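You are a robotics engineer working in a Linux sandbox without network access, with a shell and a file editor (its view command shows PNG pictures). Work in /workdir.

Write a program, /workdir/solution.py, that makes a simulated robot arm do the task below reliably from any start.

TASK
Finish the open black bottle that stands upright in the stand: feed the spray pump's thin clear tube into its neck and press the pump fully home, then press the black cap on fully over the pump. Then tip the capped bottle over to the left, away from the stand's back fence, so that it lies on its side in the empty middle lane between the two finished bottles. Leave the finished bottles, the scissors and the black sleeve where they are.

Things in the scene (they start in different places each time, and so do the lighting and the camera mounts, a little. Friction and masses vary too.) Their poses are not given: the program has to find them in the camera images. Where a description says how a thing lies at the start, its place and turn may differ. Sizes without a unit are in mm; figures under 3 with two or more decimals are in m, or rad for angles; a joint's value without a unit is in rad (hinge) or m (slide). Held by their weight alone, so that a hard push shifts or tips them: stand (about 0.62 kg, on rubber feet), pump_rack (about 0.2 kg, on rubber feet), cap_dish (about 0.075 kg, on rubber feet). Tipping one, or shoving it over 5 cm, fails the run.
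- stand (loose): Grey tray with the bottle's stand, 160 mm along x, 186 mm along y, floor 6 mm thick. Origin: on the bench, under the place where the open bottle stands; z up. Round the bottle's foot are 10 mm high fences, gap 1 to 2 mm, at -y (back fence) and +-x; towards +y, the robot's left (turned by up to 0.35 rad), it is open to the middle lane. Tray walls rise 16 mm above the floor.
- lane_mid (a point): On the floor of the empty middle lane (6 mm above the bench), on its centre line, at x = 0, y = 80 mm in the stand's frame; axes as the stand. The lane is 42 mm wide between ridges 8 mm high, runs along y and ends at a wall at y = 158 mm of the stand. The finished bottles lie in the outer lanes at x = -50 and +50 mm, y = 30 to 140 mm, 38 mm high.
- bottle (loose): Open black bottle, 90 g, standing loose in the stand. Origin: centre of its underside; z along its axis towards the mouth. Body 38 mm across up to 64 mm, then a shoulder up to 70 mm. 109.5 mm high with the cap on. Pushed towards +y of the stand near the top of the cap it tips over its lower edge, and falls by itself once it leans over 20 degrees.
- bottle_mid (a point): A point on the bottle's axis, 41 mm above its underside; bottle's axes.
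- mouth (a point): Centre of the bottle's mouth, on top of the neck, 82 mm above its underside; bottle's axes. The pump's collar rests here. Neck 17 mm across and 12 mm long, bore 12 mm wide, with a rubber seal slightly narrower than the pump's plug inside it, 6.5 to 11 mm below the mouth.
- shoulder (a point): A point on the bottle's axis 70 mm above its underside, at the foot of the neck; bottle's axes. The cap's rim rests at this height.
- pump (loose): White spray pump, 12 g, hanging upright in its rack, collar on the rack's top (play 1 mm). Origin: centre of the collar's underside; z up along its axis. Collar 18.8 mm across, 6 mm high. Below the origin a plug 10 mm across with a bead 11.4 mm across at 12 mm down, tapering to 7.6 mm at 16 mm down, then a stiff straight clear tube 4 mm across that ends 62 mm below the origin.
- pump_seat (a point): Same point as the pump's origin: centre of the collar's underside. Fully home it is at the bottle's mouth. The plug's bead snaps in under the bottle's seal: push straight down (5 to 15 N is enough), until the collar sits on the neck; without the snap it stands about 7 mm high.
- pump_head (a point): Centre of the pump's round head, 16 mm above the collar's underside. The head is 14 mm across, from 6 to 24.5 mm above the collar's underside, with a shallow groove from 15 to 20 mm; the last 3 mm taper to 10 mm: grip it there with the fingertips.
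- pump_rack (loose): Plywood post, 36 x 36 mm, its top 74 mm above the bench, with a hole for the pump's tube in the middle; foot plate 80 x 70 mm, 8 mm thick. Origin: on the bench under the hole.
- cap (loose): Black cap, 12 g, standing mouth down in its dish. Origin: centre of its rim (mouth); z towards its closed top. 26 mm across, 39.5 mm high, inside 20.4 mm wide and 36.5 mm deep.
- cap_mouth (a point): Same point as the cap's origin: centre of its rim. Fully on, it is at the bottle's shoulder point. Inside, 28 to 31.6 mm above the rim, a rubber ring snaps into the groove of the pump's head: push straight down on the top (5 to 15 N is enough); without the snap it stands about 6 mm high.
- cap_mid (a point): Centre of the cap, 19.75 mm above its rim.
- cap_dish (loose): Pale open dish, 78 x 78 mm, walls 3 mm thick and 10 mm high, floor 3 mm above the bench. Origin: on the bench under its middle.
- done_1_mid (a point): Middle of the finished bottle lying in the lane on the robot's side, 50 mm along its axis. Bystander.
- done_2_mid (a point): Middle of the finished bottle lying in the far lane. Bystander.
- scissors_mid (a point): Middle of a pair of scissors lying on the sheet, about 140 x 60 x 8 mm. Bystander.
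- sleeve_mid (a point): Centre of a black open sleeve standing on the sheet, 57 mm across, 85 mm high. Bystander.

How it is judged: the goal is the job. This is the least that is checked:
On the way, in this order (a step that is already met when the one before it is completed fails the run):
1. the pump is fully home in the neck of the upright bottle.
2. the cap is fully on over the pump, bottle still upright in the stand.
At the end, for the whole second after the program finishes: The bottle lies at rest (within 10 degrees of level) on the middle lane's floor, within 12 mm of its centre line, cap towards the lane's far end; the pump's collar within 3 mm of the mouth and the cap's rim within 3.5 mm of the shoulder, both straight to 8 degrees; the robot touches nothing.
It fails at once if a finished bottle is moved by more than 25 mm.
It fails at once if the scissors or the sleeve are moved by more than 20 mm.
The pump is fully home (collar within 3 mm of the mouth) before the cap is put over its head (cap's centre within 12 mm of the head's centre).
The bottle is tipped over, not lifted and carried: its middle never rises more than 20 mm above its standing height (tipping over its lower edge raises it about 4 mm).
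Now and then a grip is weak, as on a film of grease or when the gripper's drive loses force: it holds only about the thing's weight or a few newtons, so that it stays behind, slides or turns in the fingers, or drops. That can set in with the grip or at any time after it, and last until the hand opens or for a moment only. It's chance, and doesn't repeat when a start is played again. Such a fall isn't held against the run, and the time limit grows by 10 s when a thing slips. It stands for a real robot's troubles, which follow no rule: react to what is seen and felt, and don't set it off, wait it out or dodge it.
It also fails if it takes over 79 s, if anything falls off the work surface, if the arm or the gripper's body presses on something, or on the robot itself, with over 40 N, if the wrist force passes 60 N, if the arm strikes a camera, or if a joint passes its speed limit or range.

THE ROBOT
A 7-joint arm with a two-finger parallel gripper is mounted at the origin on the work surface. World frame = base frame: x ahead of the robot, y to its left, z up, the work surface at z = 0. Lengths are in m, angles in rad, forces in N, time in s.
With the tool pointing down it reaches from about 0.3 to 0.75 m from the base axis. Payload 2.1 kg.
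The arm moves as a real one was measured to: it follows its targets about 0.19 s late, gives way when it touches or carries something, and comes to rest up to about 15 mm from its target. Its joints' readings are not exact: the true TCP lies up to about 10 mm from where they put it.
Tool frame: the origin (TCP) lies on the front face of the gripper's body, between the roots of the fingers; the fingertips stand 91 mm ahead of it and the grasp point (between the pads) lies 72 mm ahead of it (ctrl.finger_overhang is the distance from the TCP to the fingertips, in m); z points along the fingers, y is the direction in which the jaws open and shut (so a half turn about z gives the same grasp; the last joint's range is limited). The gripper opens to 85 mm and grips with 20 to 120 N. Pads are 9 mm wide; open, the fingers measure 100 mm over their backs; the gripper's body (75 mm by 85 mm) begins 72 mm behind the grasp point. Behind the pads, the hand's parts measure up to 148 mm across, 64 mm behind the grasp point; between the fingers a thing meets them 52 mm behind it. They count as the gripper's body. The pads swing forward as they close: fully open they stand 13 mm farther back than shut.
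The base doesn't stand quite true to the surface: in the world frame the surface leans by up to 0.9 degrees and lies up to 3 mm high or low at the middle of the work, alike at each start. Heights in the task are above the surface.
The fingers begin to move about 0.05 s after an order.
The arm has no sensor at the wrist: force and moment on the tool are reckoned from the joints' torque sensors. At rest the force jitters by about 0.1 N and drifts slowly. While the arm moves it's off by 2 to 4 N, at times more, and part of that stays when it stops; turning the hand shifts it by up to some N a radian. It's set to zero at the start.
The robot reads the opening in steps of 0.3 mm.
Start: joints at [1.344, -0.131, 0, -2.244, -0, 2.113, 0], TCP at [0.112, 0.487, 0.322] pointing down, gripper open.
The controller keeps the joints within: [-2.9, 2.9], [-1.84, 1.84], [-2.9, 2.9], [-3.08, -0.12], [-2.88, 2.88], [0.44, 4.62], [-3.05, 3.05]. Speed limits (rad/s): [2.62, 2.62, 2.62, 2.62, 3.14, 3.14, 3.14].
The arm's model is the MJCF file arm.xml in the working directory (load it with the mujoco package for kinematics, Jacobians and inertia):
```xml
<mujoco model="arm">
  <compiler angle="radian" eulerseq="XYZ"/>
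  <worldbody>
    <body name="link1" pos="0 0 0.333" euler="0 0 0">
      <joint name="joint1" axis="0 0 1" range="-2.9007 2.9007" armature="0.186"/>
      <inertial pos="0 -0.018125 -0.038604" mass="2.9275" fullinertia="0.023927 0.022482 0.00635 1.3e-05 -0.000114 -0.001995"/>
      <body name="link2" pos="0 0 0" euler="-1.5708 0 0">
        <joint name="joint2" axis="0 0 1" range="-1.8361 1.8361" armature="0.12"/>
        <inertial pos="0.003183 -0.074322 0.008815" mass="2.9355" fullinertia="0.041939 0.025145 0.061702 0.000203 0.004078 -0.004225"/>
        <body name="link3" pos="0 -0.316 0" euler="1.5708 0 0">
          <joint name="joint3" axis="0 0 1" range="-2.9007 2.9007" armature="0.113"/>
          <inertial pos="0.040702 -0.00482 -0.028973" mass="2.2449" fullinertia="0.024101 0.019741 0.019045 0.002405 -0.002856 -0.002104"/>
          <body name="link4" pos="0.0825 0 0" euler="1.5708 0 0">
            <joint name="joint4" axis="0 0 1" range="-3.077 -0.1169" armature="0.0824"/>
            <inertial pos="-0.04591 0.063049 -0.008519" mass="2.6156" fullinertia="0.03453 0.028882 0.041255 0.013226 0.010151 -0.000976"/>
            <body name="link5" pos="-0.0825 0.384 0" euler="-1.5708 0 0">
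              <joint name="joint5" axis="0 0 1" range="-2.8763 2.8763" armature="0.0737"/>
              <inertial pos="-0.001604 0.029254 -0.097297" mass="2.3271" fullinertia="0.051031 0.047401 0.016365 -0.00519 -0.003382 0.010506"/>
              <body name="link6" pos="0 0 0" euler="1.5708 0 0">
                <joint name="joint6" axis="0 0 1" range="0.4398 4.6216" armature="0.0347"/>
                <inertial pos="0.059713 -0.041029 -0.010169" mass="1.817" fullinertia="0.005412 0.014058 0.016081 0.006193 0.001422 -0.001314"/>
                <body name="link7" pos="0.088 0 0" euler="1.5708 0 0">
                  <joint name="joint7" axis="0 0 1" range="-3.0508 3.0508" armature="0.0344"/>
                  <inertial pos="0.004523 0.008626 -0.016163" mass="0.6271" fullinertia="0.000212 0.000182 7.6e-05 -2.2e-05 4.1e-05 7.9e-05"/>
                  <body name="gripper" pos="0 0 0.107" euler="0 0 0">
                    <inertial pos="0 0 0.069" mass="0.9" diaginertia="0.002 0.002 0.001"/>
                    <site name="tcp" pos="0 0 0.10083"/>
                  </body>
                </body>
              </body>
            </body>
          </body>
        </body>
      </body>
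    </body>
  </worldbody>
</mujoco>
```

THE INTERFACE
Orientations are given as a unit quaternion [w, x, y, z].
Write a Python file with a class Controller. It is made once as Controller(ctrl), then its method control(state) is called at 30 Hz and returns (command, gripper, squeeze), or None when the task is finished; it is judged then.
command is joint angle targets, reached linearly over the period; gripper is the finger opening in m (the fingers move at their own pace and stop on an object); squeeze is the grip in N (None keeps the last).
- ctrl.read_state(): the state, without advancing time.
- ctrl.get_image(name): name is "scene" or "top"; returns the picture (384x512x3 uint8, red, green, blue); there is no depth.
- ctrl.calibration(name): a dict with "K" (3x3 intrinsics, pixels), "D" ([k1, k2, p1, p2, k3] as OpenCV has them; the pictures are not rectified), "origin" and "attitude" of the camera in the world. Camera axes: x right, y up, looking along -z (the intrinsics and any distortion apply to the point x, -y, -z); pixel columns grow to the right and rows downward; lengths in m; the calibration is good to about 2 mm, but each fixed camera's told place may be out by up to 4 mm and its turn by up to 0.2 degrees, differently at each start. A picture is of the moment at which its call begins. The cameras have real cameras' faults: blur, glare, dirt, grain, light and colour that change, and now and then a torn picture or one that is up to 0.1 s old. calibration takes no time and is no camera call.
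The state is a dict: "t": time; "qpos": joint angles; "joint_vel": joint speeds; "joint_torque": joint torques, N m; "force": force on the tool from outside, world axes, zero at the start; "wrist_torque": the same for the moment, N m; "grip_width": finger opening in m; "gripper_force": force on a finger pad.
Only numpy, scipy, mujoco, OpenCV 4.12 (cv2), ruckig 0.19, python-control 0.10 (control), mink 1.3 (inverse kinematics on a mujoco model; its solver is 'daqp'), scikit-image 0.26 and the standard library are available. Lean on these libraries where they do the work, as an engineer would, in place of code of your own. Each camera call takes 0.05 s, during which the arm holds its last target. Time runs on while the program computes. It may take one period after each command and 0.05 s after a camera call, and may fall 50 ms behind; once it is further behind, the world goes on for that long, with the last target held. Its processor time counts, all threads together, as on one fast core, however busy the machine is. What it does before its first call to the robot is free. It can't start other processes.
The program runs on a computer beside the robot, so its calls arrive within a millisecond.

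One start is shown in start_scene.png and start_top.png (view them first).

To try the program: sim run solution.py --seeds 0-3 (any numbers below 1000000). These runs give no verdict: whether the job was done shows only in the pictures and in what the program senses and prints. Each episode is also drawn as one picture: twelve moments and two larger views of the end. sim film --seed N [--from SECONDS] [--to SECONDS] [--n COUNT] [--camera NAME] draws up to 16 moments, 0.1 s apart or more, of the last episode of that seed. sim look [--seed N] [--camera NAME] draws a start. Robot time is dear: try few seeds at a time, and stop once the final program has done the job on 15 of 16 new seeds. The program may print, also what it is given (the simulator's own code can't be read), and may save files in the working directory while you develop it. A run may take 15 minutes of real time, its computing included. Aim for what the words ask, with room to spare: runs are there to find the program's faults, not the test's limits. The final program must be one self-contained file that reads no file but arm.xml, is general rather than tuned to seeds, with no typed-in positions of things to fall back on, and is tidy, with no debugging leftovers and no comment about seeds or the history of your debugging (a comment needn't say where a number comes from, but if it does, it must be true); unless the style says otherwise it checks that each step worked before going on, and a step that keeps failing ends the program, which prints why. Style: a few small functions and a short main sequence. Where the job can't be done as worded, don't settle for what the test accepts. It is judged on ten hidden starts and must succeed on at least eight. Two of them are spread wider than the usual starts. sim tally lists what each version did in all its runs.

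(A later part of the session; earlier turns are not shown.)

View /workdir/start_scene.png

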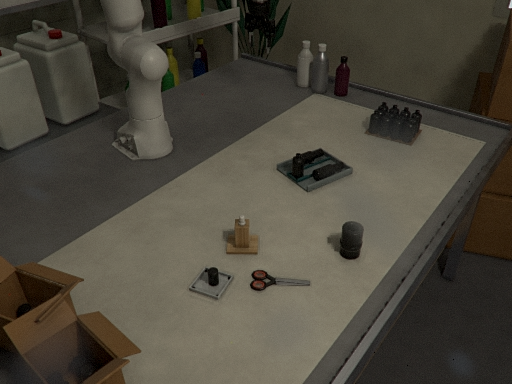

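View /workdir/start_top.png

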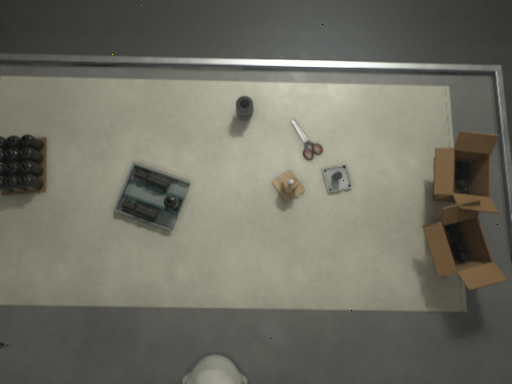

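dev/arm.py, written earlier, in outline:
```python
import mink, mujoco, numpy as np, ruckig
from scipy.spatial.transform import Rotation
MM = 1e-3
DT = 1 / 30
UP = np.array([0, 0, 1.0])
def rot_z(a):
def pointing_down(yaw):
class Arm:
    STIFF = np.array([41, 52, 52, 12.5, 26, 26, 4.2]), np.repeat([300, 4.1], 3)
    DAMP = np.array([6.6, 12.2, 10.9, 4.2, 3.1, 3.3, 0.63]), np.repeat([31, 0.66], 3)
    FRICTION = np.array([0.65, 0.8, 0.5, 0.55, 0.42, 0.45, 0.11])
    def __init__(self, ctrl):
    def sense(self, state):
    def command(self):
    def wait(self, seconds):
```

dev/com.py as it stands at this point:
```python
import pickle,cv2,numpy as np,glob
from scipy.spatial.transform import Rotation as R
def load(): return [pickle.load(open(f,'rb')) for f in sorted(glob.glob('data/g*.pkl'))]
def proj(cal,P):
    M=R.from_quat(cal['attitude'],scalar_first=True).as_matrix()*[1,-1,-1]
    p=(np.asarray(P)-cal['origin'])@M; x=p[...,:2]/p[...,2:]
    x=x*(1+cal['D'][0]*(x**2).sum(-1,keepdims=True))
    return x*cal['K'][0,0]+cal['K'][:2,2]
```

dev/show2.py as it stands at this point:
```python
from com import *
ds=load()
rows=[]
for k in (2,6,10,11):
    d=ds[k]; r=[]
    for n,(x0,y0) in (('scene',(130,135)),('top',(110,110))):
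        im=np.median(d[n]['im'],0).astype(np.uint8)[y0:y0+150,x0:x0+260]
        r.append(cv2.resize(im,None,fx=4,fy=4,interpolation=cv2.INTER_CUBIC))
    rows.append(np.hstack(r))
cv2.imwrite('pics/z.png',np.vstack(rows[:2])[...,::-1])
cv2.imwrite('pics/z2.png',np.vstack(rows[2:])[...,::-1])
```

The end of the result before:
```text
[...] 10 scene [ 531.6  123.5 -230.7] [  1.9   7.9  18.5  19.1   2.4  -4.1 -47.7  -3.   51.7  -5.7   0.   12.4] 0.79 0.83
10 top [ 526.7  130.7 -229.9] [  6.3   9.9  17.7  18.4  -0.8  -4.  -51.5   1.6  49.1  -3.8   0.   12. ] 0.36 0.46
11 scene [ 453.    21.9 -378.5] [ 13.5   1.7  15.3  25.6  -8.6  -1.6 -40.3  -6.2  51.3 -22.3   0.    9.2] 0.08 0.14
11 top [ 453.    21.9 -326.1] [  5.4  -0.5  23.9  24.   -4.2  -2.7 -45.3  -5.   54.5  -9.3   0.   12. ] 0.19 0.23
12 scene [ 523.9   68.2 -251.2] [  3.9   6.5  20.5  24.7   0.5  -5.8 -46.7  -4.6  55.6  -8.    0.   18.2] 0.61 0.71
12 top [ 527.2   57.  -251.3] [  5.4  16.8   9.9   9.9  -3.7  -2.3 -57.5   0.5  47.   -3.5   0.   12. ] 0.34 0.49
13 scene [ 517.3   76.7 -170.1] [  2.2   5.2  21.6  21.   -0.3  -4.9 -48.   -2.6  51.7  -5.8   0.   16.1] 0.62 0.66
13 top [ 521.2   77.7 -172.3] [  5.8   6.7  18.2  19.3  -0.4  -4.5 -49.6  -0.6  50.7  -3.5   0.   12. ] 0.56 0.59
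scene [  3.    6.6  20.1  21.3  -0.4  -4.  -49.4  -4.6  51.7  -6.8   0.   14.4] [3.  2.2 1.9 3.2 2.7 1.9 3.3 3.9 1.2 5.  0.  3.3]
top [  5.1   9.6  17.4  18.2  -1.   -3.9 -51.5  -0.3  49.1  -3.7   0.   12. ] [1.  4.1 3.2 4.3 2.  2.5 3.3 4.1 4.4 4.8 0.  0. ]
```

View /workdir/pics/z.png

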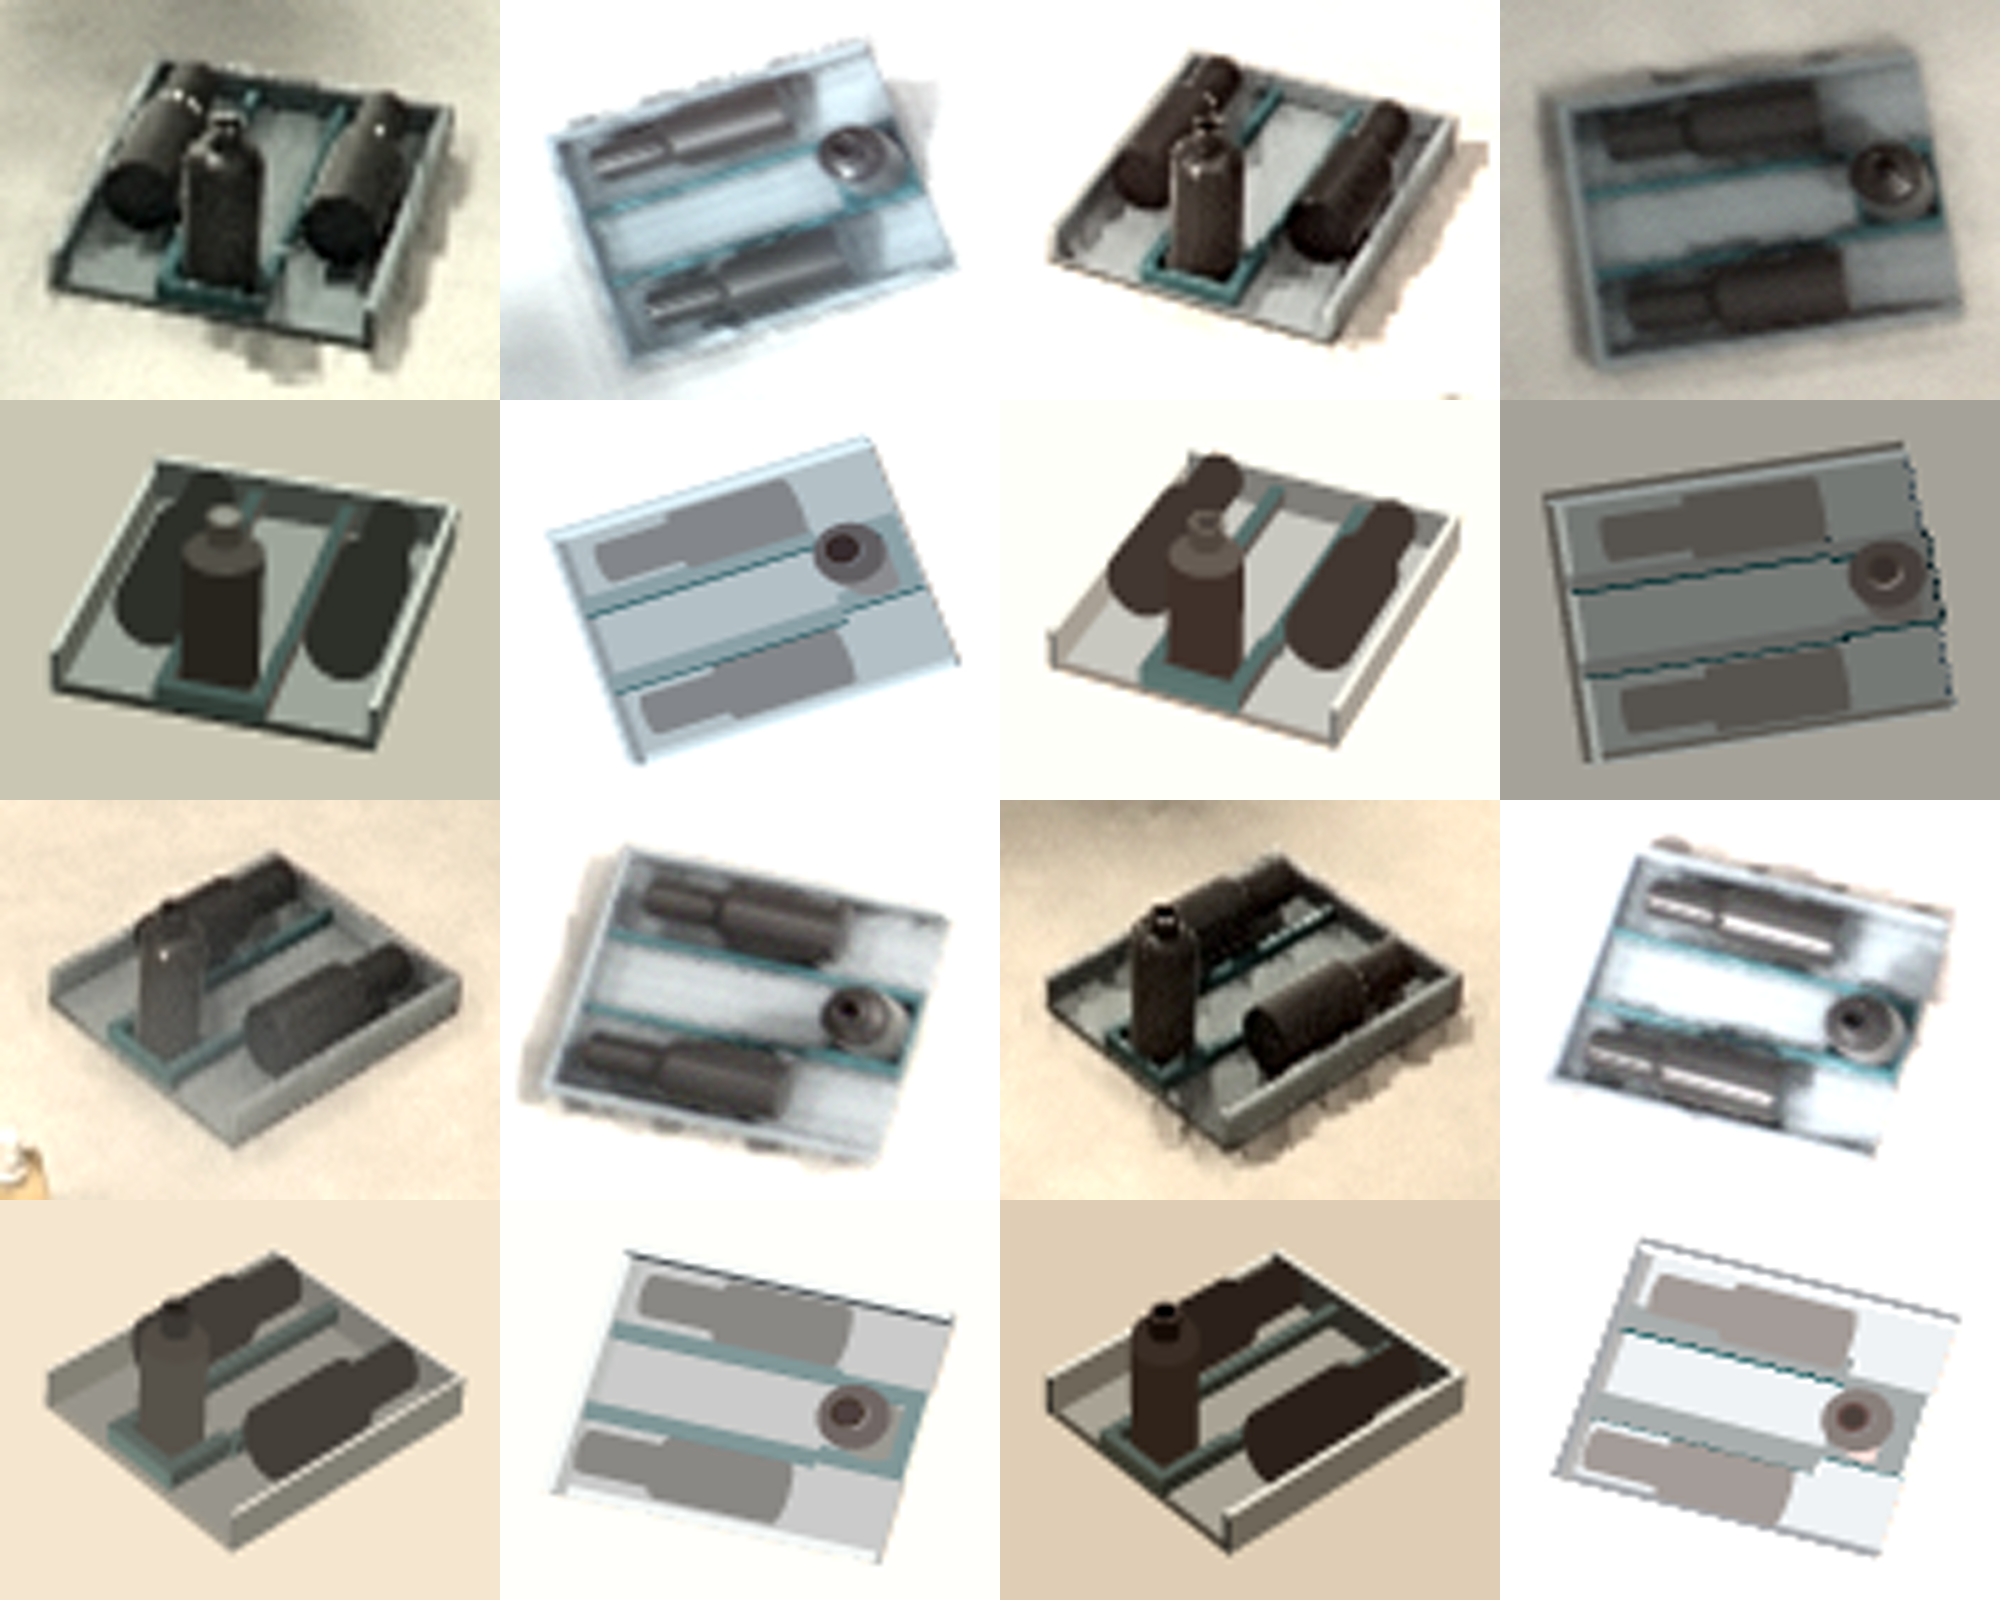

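```bash
cd /workdir; cat > solution.py <<'E'
"""Fits the pump and the cap to the open bottle, then tips the bottle into the middle lane.

Things are found by fitting their shapes to the camera pictures. Neither the cameras nor the joint readings are
exact enough for the bottle's neck, so each thing is then located in the arm's own coordinates: the scene camera
sees the hand just above it (two directions) and the fingertips touch its top (the third).
"""
import cv2
import mink
import mujoco
import numpy as np
import ruckig
from scipy.spatial.transform import Rotation

cv2.setNumThreads(1)

MM = 1e-3
DT = 1 / 30
UP = np.array([0, 0, 1.0])

MOUTH_Z, PUMP_TOP_Z, CAP_TOP_Z = 88 * MM, 98.5 * MM, 42.5 * MM  # above the bench at the start
TRAVEL_Z = 180 * MM                                              # the carried tube's tip clears everything
HEAD, TUBE, PLUG = 24.5 * MM, 62 * MM, 16 * MM                   # from the underside of the pump's collar
CAP_HEIGHT, NECK = 39.5 * MM, 12 * MM
TRIES = 3


class Failed(Exception):
    """A step that keeps failing."""


def rot_z(angle):
    return Rotation.from_euler("z", angle).as_matrix()


# ---- Shapes: lists of convex patches (material, shade, corners, outward normal or None), far ones first; mm in.

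def box(material, x, y, z):
    corners = np.stack(np.meshgrid(x, y, z, indexing="ij"), -1) * MM
    return [(material, (axis, side), corners.take(side, axis).reshape(4, 3), np.eye(3)[axis] * (2 * side - 1))
            for axis in range(3) for side in range(2)]


def ring(radius, z, x=0, y=0):
    a = np.linspace(0, 2 * np.pi, 20, endpoint=False)
    return np.c_[x + radius * np.cos(a), y + radius * np.sin(a), np.full(20, z)] * MM


def post(material, radius, z0, z1, top_radius=None):
    top = ring(top_radius or radius, z1)
    return [(material, "side", np.r_[ring(radius, z0), top], None), (material, "top", top, None)]


def lying_bottle(x, y=30, material="finished"):
    return [(material, "side", np.r_[ring(r, y + y0, x, 25), ring(r, y + y1, x, 25)][:, [0, 2, 1]], None)
            for r, y0, y1 in ((13, 70, 109.5), (19, 0, 66))]


def links(material, a, b, thick, wide):
    """A bar from a to b (y, z) in each of the two fingers."""
    a, b = np.array(a), np.array(b)
    side = np.array([a[1] - b[1], b[0] - a[0]]) / np.linalg.norm(b - a) * thick / 2
    corners = np.array([[x, *p] for x in (-wide / 2, wide / 2) for p in (a + side, a - side, b + side, b - side)]) * MM
    return [(material, "side", corners * [1, sign, 1], None) for sign in (1, -1)]


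def stand_with(bottle):
    return (box("tray", (-80, 80), (-24, 162), (0, 6)) + box("tray", (-80, -76), (-24, 162), (0, 22))
            + box("tray", (-80, 80), (158, 162), (0, 22)) + lying_bottle(-50)
            + box("fence", (-25, -21), (20, 158), (6, 14)) + box("fence", (-25, -20.5), (-24, 20), (6, 16))
            + box("fence", (21, 25), (20, 158), (6, 14)) + bottle + lying_bottle(50)
            + box("fence", (20.5, 25), (-24, 20), (6, 16)) + box("fence", (-25, 25), (-24, -20.5), (6, 16))
            + box("tray", (76, 80), (-24, 162), (0, 22)))


BOTTLE = post("bottle", 19, 6, 70) + post("bottle", 18, 70, 76, 13)[1:] + post("bottle", 8.5, 76, 88)
STAND = stand_with(BOTTLE)
PUMP = post("pump", 9.4, 74, 80) + post("pump", 7, 80, 95.5)[:1] + post("pump", 7, 95.5, 98.5, 5)
RACK = box("wood", (-40, 40), (-35, 35), (0, 8)) + box("wood", (-18, 18), (-18, 18), (8, 74)) + PUMP
CAP = post("cap", 13, 3, 42.5)
# The shut hand as it looks in the pictures: origin at the fingertips, z towards the wrist, y across the jaws.
HAND = (links("hand", (56.9, 104), (23.2, 62), 10.7, 24) + links("hand", (30, 129), (51.4, 100.5), 16, 7)
        + links("hand", (13.8, 120), (7.3, 55), 10.7, 23) + links("hand", (24.4, 64.6), (9.5, 59.5), 10.3, 14)
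        + links("hand", (7.8, 23.4), (7.8, 55), 9.3, 12.7) + links("hand", (9, 92), (27, 122), 18, 14)
        + links("pad", (3.45, 0), (3.45, 39.7), 6.9, 9))


# ---- Vision

class Camera:
    FINE = 4  # drawn samples per pixel, each way

    def __init__(self, ctrl, name):
        self.ctrl, self.name = ctrl, name
        cal = ctrl.calibration(name)
        self.K, self.D, self.origin = cal["K"], cal["D"], cal["origin"]
        self.axes = Rotation.from_quat(cal["attitude"], scalar_first=True).as_matrix() * [1, -1, -1]
        self.first = self.picture(5)

    def picture(self, count=3):
        """The median of several frames, against grain and torn frames."""
        return np.median([self.ctrl.get_image(self.name) for _ in range(count)], 0).astype(np.float32)

    def project(self, points):
        p = (points - self.origin) @ self.axes
        p = p[..., :2] / p[..., 2:]
        return p * (1 + self.D[0] * (p * p).sum(-1, keepdims=True)) * self.K.diagonal()[:2] + self.K[:2, 2]

    def draw(self, shape, pos, rot, corner, size):
        """The share of each pixel of a window that each material covers, and that each of its shades covers."""
        shades = list(dict.fromkeys(patch[:2] for patch in shape))
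        labels = np.zeros(size[::-1] * self.FINE, np.uint8)
        eye = (self.origin - pos) @ rot
        for material, shade, corners, normal in shape:
            if normal is None or normal @ (eye - corners[0]) > 0:
                px = (self.project(corners @ rot.T + pos) - corner + 0.5) * self.FINE - 0.5
                cv2.fillConvexPoly(labels, cv2.convexHull(np.int32(px * 16)), shades.index((material, shade)) + 1, shift=4)
        rows, cols = np.ogrid[:len(labels), :len(labels[0])]
        bins = (rows // self.FINE * size[0] + cols // self.FINE) * (len(shades) + 1) + labels
        cover = np.bincount(bins.ravel(), minlength=size.prod() * (len(shades) + 1)).reshape(*size[::-1], -1)[..., 1:]
        groups = np.array([[m == material for material in dict(shades)] for m, _ in shades])
        return (cover @ groups / self.FINE ** 2).astype(np.float32), (cover / self.FINE ** 2).astype(np.float32)

    def fit(self, image, shape, pose, guess, steps, blurs=(2, 1, 0.6), backdrop=None):
        """Fits the parameters of pose(parameters) -> (position, rotation) so that the shape's edges match the picture.

        Colours are solved for on the way. Returns the parameters and the share of the edges that they explain.
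        """
        params = np.array(guess, float)

        def layers(values):
            materials, shades = self.draw(shape, *pose(values), corner, size)
            behind = [] if backdrop is None else [backdrop[window] / 100 * (1 - materials.sum(2, keepdims=True))]
            return np.dstack([materials, 0.15 * shades, *behind])

        for blur in blurs:
            pos, rot = pose(params)
            px = self.project(np.vstack([patch[2] for patch in shape]) @ rot.T + pos)
            corner = np.clip(px.min(0) - 4 - 3 * blur, 0, [500, 372]).astype(int)
            size = np.clip(px.max(0) + 5 + 3 * blur, corner + 8, [512, 384]).astype(int) - corner
            window = np.s_[corner[1]:corner[1] + size[1], corner[0]:corner[0] + size[0]]
            seen = edges(image[window], blur)
            weight = np.ones((len(seen), 1))
            for _ in range(5):
                drawn = layers(params)
                basis = edges(drawn, blur)
                solve = np.linalg.solve(basis.T @ (basis * weight) + 0.03 * np.eye(basis.shape[1]), (basis * weight).T)
                colours = solve @ seen
                rest = seen - basis @ colours
                slopes = [edges((layers(params + d) - layers(params - d)) @ colours / 2, blur) for d in np.diag(steps)]
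                jac = np.stack([(s - basis @ (solve @ s)).ravel() for s in slopes], 1)
                misfit = np.linalg.norm(rest, axis=1, keepdims=True)
                weight = 1 / (1 + (misfit / (3 * misfit.mean() + 1e-6)) ** 2)
                root = np.sqrt(weight).repeat(3)
                change = np.linalg.lstsq(jac * root[:, None], rest.ravel() * root, rcond=0.01)[0]
                params += np.clip(1.3 * change, -4, 4) * steps
                if abs(change).max() < 0.15 * blur:
                    break
        return params, 1 - (rest ** 2).sum() / ((seen ** 2).sum() + 1e-6)

    def fit_on_bench(self, image, shape, guess, **options):
        """Fits x, y and, if the guess has one, the yaw of a thing that stands on the bench."""
        steps = np.array([1.5 * MM, 1.5 * MM, 0.03])[:len(guess)]
        return self.fit(image, shape, lambda p: (np.r_[p[:2], 0], rot_z(p[2:].sum())), guess, steps, **options)


def edges(image, blur):
    """Band-passes a picture, which drops grain and uneven light; one row per pixel."""
    image = image.astype(np.float32)
    band = cv2.GaussianBlur(image, (0, 0), blur) - cv2.GaussianBlur(image, (0, 0), 2 + 1.5 * blur)
    return band.reshape(image.shape[0] * image.shape[1], -1)


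CELL = 4 * MM
GRID = np.stack(np.meshgrid(np.arange(0.15, 0.9, CELL), np.arange(-0.8, 0.8, CELL), indexing="ij"), -1)
IN_REACH = (np.linalg.norm(GRID, axis=2) < 0.8) & (GRID[..., 0] > 0.25)


def bench_maps(camera, image, z):
    """How dark and how yellow the picture is over GRID at height z, against the bench around."""
    px = camera.project(np.dstack([GRID, np.full(GRID.shape[:2], z)])).astype(np.float32)
    flat = cv2.remap(image, px, None, cv2.INTER_LINEAR, borderMode=cv2.BORDER_REPLICATE)
    flat /= cv2.medianBlur(flat.astype(np.uint8), 91) + np.float32(1)
    return 1 - flat.mean(2), flat[..., 0] - flat[..., 2]


def peaks(score, count, allowed=IN_REACH):
    cells = np.argwhere((score == cv2.dilate(score, np.ones((9, 9)))) & allowed)
    return [tuple(cell) for cell in cells[np.argsort(-score[tuple(cells.T)])[:count]]]


def outside_stand(points, stand, margin):
    local = (points - stand[:2]) @ rot_z(stand[2])[:2, :2] / MM
    return (abs(local - [0, 69]) > np.array([80, 93]) + margin).any(-1)


def find_stand(scene, top):
    """The stand's x, y and yaw: a dark rectangle with a light rim."""
    dark = sum(np.minimum(bench_maps(cam, cam.first, 12 * MM)[0], 0.4) for cam in (scene, top))
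    cells, yaws, scores = np.stack(np.mgrid[-50:51, -50:51], -1) * CELL, np.arange(-0.6, 0.61, 0.05), []
    for yaw in yaws:
        inside, near = (~outside_stand(cells, np.array([0, 0, yaw]), margin) for margin in (0, 20))
        scores.append(cv2.filter2D(dark, -1, inside / inside.sum() - (near & ~inside) / (near & ~inside).sum()))
    cell = peaks(np.max(scores, 0), 1)[0]
    stand, quality = scene.fit_on_bench(scene.first, STAND, [*GRID[cell], yaws[np.argmax([s[cell] for s in scores])]])
    if quality < 0.25:
        raise Failed("the stand is not in sight")
    return stand


def find_rack(scene, top, stand):
    """The rack's x, y and yaw: the yellow patch that its shape fits best."""
    yellow = sum(bench_maps(cam, cam.first, 25 * MM)[1] for cam in (scene, top))
    score = cv2.GaussianBlur(yellow, (0, 0), 6) - cv2.GaussianBlur(yellow, (0, 0), 12)
    cells = peaks(score, 3, IN_REACH & outside_stand(GRID, stand, 20))
    rough = [scene.fit_on_bench(scene.first, RACK, [*GRID[cell], yaw], blurs=[1.5])
             for cell in cells if score[cell] > 0.6 * score[cells[0]] for yaw in np.arange(4) * np.pi / 4]
    rack = max(rough, key=lambda fit: fit[1])[0]
    rack, quality = max((scene.fit_on_bench(scene.first, RACK, rack + [0, 0, turn], blurs=[1, 0.6]) for turn in (0, np.pi / 2)),
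                        key=lambda fit: fit[1])
    if quality < 0.25:
        raise Failed("the pump's rack is not in sight")
    return rack


def find_cap(scene, top, pictures, stand, rack):
    """The cap's x and y: a dark spot that is light all round. The top camera stands in where the scene's view is blocked."""
    dark = [cv2.GaussianBlur(bench_maps(cam, image, 23 * MM)[0], (0, 0), 1.3) for cam, image in zip((scene, top), pictures)]
    circle = cv2.circle(np.zeros((15, 15), np.uint8), (7, 7), 7, 1)
    score = dark[1] - cv2.dilate(dark[1], circle) + 0.3 * dark[0]
    cell = peaks(score, 1, IN_REACH & outside_stand(GRID, stand, 10) & (np.linalg.norm(GRID - rack[:2], axis=2) > 50 * MM))[0]
    from_top, quality = top.fit_on_bench(pictures[1], CAP, GRID[cell], blurs=[1])
    if quality < 0.25:
        raise Failed("the cap is not in sight")
    from_top += np.clip(rack - top.fit_on_bench(top.first, RACK, rack, blurs=[2, 1])[0], -12 * MM, 12 * MM)[:2]
    cap, quality = scene.fit_on_bench(pictures[0], CAP, from_top, blurs=[1, 0.6])
    return cap if quality > 0.25 and np.linalg.norm(cap - from_top) < 8 * MM else from_top


# ---- Arm

class Arm:
    """Steers the shut fingertips' point, tool pointing down. Motions are generators of commands."""

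    # The arm's servo as identified from test moves: (per joint, per tool axis).
    STIFFNESS = np.array([41, 52, 52, 12.5, 26, 26, 4.2]), np.repeat([300, 4.1], 3)
    DAMPING = np.array([6.6, 12.2, 10.9, 4.2, 3.1, 3.3, 0.63]), np.repeat([31, 0.66], 3)
    FRICTION = np.array([0.65, 0.8, 0.5, 0.55, 0.42, 0.45, 0.11])

    def __init__(self, ctrl):
        model = mujoco.MjModel.from_xml_path("arm.xml")
        self.plan, self.real = mink.Configuration(model), mink.Configuration(model)
        self.reach = mink.FrameTask("tcp", "site", 1, 1)
        self.posture = mink.PostureTask(model, [1e-3, 1e-3, 0.03, 1e-3, 1e-3, 1e-3, 1e-3])
        self.overhang = ctrl.finger_overhang
        self.sense(ctrl.read_state())
        q = self.state["qpos"]
        self.plan.update(q)
        self.posture.set_target(q)
        self.past, self.trim = [q, q], np.zeros(7)
        self.goal, self.yaw = self.tip, np.arctan2(self.rot[1, 0], self.rot[0, 0])
        self.opening, self.squeeze = 0.0, 40

    def sense(self, state):
        self.state = state
        self.real.update(state["qpos"])
        tcp = self.real.get_transform_frame_to_world("tcp", "site")
        self.rot, self.tip = tcp.rotation().as_matrix() * [1, -1, -1], tcp.apply(self.overhang * UP)

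    def command(self):
        """Joint targets for the present goal, offset to cancel the servo's lag and friction."""
        self.reach.set_target(mink.SE3.from_rotation_and_translation(
            mink.SO3.from_matrix(rot_z(self.yaw) * [1, -1, -1]), self.goal + self.overhang * UP))
        for _ in range(2):
            self.plan.integrate_inplace(mink.solve_ik(self.plan, [self.reach, self.posture], 1, "daqp", 1e-6), 1)
        q, (q2, q1) = self.plan.q, self.past
        self.past = [q1, q]
        vel, acc, error = (q - q1) / DT, (q - 2 * q1 + q2) / DT ** 2, q2 - self.state["qpos"]
        jac = self.plan.get_frame_jacobian("tcp", "site")
        stiffness, damping = (np.diag(joint) + jac.T * tool @ jac for joint, tool in (self.STIFFNESS, self.DAMPING))
        torque = self.plan.get_inertia_matrix() @ acc + damping @ vel + self.FRICTION * np.tanh((vel + 2 * error) / 0.006)
        self.trim = np.clip(self.trim + 1.5 * DT * np.clip(error, -0.004, 0.004), -0.01, 0.01)
        feedback = error + self.trim + 0.08 * (vel - self.state["joint_vel"])
        return q + 0.02 * vel + np.linalg.solve(stiffness, torque) + feedback, self.opening, self.squeeze

    def wait(self, seconds):
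        for _ in range(round(seconds / DT)):
            yield self.command()

    def move(self, point, yaw=None, speed=0.45):
        """A straight, jerk-limited move."""
        order, path = ruckig.InputParameter(4), ruckig.Trajectory(4)
        order.current_position = [*self.goal, self.yaw]
        order.target_position = [*point, self.yaw if yaw is None else yaw]
        order.max_velocity, order.max_acceleration, order.max_jerk = [speed] * 3 + [1.6], [0.8] * 3 + [4], [3] * 3 + [16]
        order.synchronization = ruckig.Synchronization.Phase
        ruckig.Ruckig(4).calculate(order, path)
        for t in np.arange(DT, path.duration + DT, DT):
            *point, self.yaw = path.at_time(min(t, path.duration))[0]
            self.goal = np.array(point)
            yield self.command()

    def travel(self, point, yaw=None, height=130 * MM):
        """Up to a clear height, across, and down to the point; ends settled."""
        height = max(height, point[2])
        if self.goal[2] < height - 15 * MM:
            yield from self.move([*self.goal[:2], height])
        yield from self.move([*point[:2], height], yaw)
        yield from self.move(point)
        yield from self.settle()

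    def settle(self):
        yield from self.wait(0.1)
        for _ in range(20):
            if np.linalg.norm(self.tip - self.goal) < 1 * MM and abs(self.state["joint_vel"]).max() < 0.01:
                break
            yield self.command()

    def descend(self, lowest, force=4, speed=0.02):
        """Goes straight down until it meets the force (returns the height there) or reaches `lowest` (returns None)."""
        unloaded, pace, trim = self.state["force"][2], 0, self.trim
        while self.tip[2] > lowest:
            lag = self.tip[2] - self.goal[2] - 2 * DT * pace
            if (lag > 2 * MM and self.state["force"][2] - unloaded > force) or lag > (5 + 1.2 * force) * MM:
                height, self.trim = self.tip[2], trim
                yield from self.move([*self.goal[:2], height])
                return height
            pace = min(pace + 0.15 * DT, speed, 0.008 + 4 * (self.tip[2] - lowest))
            self.goal = self.goal - pace * DT * UP
            yield self.command()

    def grip(self, opening):
        """Sets the fingers and waits until they stand still."""
        self.opening = opening
        for _ in range(10):
            width = self.state["grip_width"]
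            yield from self.wait(0.13)
            if abs(self.state["grip_width"] - width) < 0.4 * MM:
                break

    def holds(self, width):
        return abs(self.state["grip_width"] - width) < 3.5 * MM


# ---- The job

class Controller:
    def __init__(self, ctrl):
        self.scene, self.top = Camera(ctrl, "scene"), Camera(ctrl, "top")
        self.arm = Arm(ctrl)
        self.job = self.run()

    def control(self, state):
        self.arm.sense(state)
        try:
            return next(self.job, None)
        except Failed as reason:
            print("Stopped:", reason)
            return None

    def run(self):
        stand = find_stand(self.scene, self.top)
        rack = find_rack(self.scene, self.top, stand)
        cap = find_cap(self.scene, self.top, (self.scene.first, self.top.first), stand, rack)
        mouth = yield from self.locate(np.r_[stand[:2], MOUTH_Z], "bottle's mouth")
        mouth = yield from self.fit_pump(rack, mouth)
        yield from self.fit_cap(cap, mouth)
        yield from self.tip_over(stand, mouth)

    def facing(self, point):
        """The hand's yaw that shows the scene camera both fingers side by side."""
        return np.arctan2(*(self.scene.origin - point)[1::-1])

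    def see_hand(self):
        """How far from the arm's reading the scene camera sees the fingertips, across its line of sight."""
        arm, across = self.arm, self.scene.axes[:, :2]
        for _ in range(TRIES):
            shift, quality = self.scene.fit(self.scene.picture(), HAND, lambda p: (arm.tip + across @ p, arm.rot),
                                            [0, 0], np.full(2, 1.5 * MM), backdrop=self.scene.first)
            if quality > 0.4 and np.linalg.norm(shift) < 25 * MM:
                return across @ shift
        raise Failed("the hand is not in sight")

    def locate(self, seen, name):
        """The arm's coordinates of a thing's top, which the scene camera puts at `seen`. Ends just above it."""
        arm, facing = self.arm, self.facing(seen)
        sight = (seen - self.scene.origin) / (seen - self.scene.origin)[2]
        arm.opening = 0
        yield from arm.travel(seen + 25 * MM * UP, facing)
        top = seen - self.see_hand()
        for _ in range(TRIES):
            yield from arm.move(top + 12 * MM * UP, facing + np.pi / 2)
            height = yield from arm.descend(top[2] - 12 * MM)
            if height is None:
                break
            change = (height - top[2]) * sight
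            top = top + change
            if np.linalg.norm(change[:2]) < 9 * MM:
                return top
            yield from arm.move(arm.goal + 12 * MM * UP)
        raise Failed(f"could not touch the {name}")

    def pick(self, seen, width, depth, name):
        """Grips a round thing `depth` below its top and lifts it. The jaws centre it along the camera's line of sight."""
        arm = self.arm
        top = yield from self.locate(seen, name)
        for _ in range(TRIES):
            yield from arm.move(top + 5 * MM * UP)
            yield from arm.grip(width + 20 * MM)
            yield from arm.move(top - depth * UP, speed=0.06)
            yield from arm.settle()
            yield from arm.grip(0)
            yield from arm.move([*top[:2], TRAVEL_Z], speed=0.2)
            if arm.holds(width):
                return
        raise Failed(f"could not lift the {name}")

    def feed(self, point, lowest, step, name):
        """Lowers what is held from `point` to `lowest`, trying around the point wherever it catches on an edge."""
        arm = self.arm
        for offset in ((0, 0), (0, 1), (0, -1), (1, 0), (-1, 0), (1, 1), (-1, -1), (-1, 1), (1, -1), (0, 2), (0, -2)):
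            yield from arm.move(point + rot_z(arm.yaw)[:, :2] @ offset * step)
            yield from arm.settle()
            if (yield from arm.descend(lowest, 3, 0.025)) is None:
                return
            yield from arm.move([*arm.goal[:2], point[2]])
        raise Failed(f"the {name} does not go in")

    def press_home(self, point, name):
        """Lets go and presses with the shut fingertips until the thing's top is down at `point`."""
        arm = self.arm
        yield from arm.grip(arm.state["grip_width"] + 14 * MM)
        yield from arm.move(point + 14 * MM * UP)
        yield from arm.grip(0)
        for force in (17, 22, 27):
            height = yield from arm.descend(point[2] - 4 * MM, force)
            if height is None:
                raise Failed(f"the {name} is not on the bottle")
            if height < point[2] + 1.5 * MM:
                return
        raise Failed(f"the {name} does not snap home")

    def fit_pump(self, rack, mouth):
        """Returns the mouth's place as the pump found it."""
        arm, depth = self.arm, 15.5 * MM
        yield from self.pick(np.r_[rack[:2], PUMP_TOP_Z], 14 * MM, depth, "pump")
        home = mouth + (HEAD - depth) * UP
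        yield from arm.travel(home + (TUBE + 6 * MM) * UP, height=TRAVEL_Z)
        yield from self.feed(arm.goal, home[2] + TUBE - 6 * MM, 4 * MM, "tube")
        yield from arm.descend(home[2] + PLUG + 4 * MM, speed=0.05)
        yield from self.feed(arm.goal, home[2] + PLUG - 4 * MM, 2.5 * MM, "plug")
        yield from arm.descend(home[2] - 2 * MM, 17)
        mouth = np.r_[arm.goal[:2], mouth[2]]
        yield from self.press_home(mouth + HEAD * UP, "pump")
        return mouth

    def fit_cap(self, cap, mouth):
        arm, depth = self.arm, 18 * MM
        yield from self.pick(np.r_[cap, CAP_TOP_Z], 26 * MM, depth, "cap")
        rim = CAP_HEIGHT - depth
        yield from arm.travel(mouth + (HEAD + rim + 6 * MM) * UP, height=TRAVEL_Z)
        yield from self.feed(arm.goal, mouth[2] + rim + 10 * MM, 4 * MM, "pump's head")
        yield from self.feed(arm.goal, mouth[2] + rim + 1 * MM, 1.5 * MM, "pump's collar")
        yield from arm.descend(mouth[2] - NECK + rim - 2 * MM, 17)
        yield from self.press_home(mouth + (CAP_HEIGHT - NECK) * UP, "cap")

    def tip_over(self, stand, mouth):
        arm, lane = self.arm, rot_z(stand[2])[:, 1]
        cap_top = mouth + (CAP_HEIGHT - NECK) * UP
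        yield from arm.move(arm.goal + 10 * MM * UP)
        yield from arm.move(cap_top - 28 * MM * lane + 10 * MM * UP, stand[2] + np.pi / 2)
        yield from arm.move(cap_top - 28 * MM * lane - 10 * MM * UP)
        yield from arm.move(cap_top + 35 * MM * lane - 10 * MM * UP, speed=0.04)
        yield from arm.move(arm.goal + 80 * MM * UP)
        yield from arm.wait(0.5)
E
cat > dev/t3.py <<'E'
import sys,time; sys.path.insert(0,'.')
from com import *
import solution as S
np.set_printoptions(precision=1,suppress=True,linewidth=200)
class C:
    def __init__(s,d): s.d=d; s.i=0
    def calibration(s,n): return s.d[n]['cal']
    def get_image(s,n): s.i+=1; return s.d[n]['im'][s.i%len(s.d[n]['im'])]
last=[]; f0=S.Camera.fit
def f(s,*a,**k):
    r=f0(s,*a,**k); last.append(r); return r
S.Camera.fit=f
out=[]
def overlay(cam,shape,p):
    px=cam.project(np.vstack([q[2] for q in shape])@S.rot_z(p[2:].sum()).T+np.r_[p[:2],0]); c=(px.min(0)+px.max(0))/2; h=int(np.ptp(px,axis=0).max()/2+6); lo=c.astype(int)-h
    im=cam.first[lo[1]:lo[1]+2*h,lo[0]:lo[0]+2*h]; im=cv2.resize((255*(im/im.max())**.7).astype(np.uint8),(280,280),interpolation=cv2.INTER_CUBIC)
    for q in px: cv2.circle(im,tuple(((q-lo+.5)*140/h-.5).round().astype(int).tolist()),1,(255,0,0),-1)
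    return im
for k,d in enumerate(load()):
    c=C(d); sc,tp=S.Camera(c,'scene'),S.Camera(c,'top'); t=time.time()
    try:
        st=S.find_stand(sc,tp); q1=last[-1][1]; t1=time.time(); r=S.find_rack(sc,tp,st); q2=[x[1] for x in last[-2:]]; t2=time.time(); cp=S.find_cap(sc,tp,(sc.first,tp.first),st,r)
    except S.Failed as e: print(k,e,last[-1]); continue
    print(k,st*1e3,'%.2f'%q1,r*1e3,'%.2f %.2f'%tuple(q2),cp*1e3,(last[-1][0]-last[-3][0])*1e3,'%.2f %.2f %.2f'%tuple(x[1] for x in last[-3:]),'t %.1f %.1f %.1f'%(t1-t,t2-t1,time.time()-t2))
    out.append(np.vstack([overlay(sc,S.STAND,st),overlay(sc,S.RACK,r),overlay(sc,S.CAP,cp)]))
out=(out+[out[0]*0]*14)[:14]
cv2.imwrite('pics/z.png',np.vstack([np.hstack(out[:7]),np.hstack(out[7:])])[...,::-1])
E
OMP_NUM_THREADS=1 python dev/t3.py
```

View /workdir/pics/z.png

```text
0 [ 622.1   78.2 -351.8] 0.49 [ 441.9 -347.   277.7] 0.76 0.35 [ 459.9 -156.7] [0.1 0.7] 0.66 0.47 0.44 t 0.4 0.4 0.1
1 [535.3 138.3 295.5] 0.47 [ 422.6 -248.9  -23.1] 0.80 0.48 [ 564.6 -151.2] [ 2.8 -3.6] 0.67 0.45 0.46 t 0.3 0.3 0.1
2 [ 509.6  145.2 -297.4] 0.65 [ 461.1 -350.6  103.9] 0.69 0.36 [ 523.4 -117.9] [-0.9  1.8] 0.59 0.50 0.48 t 0.3 0.4 0.1
3 [454.1  -8.2  53.2] 0.73 [ 611.2 -189.5  363.5] 0.63 0.38 [ 573.7 -395.2] [-0.5  2.4] 0.55 0.43 0.43 t 0.3 0.4 0.1
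4 [ 548.7   -1.  -285.2] 0.59 [ 548.1 -215.2  156.6] 0.64 0.38 [ 428.1 -436.2] [0.4 1.2] 0.56 0.28 0.46 t 0.4 0.2 0.1
5 the stand is not in sight (array([ 0.3, -0.8,  0.3]), np.float64(0.05792116454318452))
6 [577.8  28.5 199.4] 0.61 [ 435.8 -352.4  -49.8] 0.61 0.36 [ 494.7 -198.8] [ 0.5 -2. ] 0.62 0.25 0.49 t 0.3 0.6 0.1
7 [ 553.9   75.6 -196.5] 0.81 [ 541.1 -121.2   60.3] 0.56 0.37 [ 496.6 -285.6] [0.3 0.5] 0.52 0.53 0.53 t 0.3 0.2 0.1
8 [428.3 -51.5 -82.7] 0.62 [630.7 -96.3 190.5] 0.67 0.36 [ 528.3 -448.1] [-2.1 -0.6] 0.54 0.57 0.39 t 0.3 0.5 0.1
9 [502.1  64.5 192.6] 0.70 [ 382.5 -207.6  505.5] 0.74 0.42 [ 620.9 -127.7] [ 4.9 -1.2] 0.66 0.47 0.40 t 0.3 0.4 0.1
10 [ 531.9  119.2 -231. ] 0.75 [576.  -91.1 804.5] 0.40 0.23 [ 502.5 -244.3] [ 1.1 -1.6] 0.54 0.39 0.53 t 0.3 0.4 0.1
11 the cap is not in sight (array([ 0.8, -0.1]), np.float64(0.24734535967792404))
12 the stand is not in sight (array([ 0.5,  0.1, -0.3]), np.float64(0.1754982968939639))
13 [ 517.5   72.5 -172.1] 0.62 [ 449.3 -298.7 -251.6] 0.73 0.54 [ 603. -174.] [ 2.7 -1.8] 0.67 0.40 0.51 t 0.3 0.2 0.1
```

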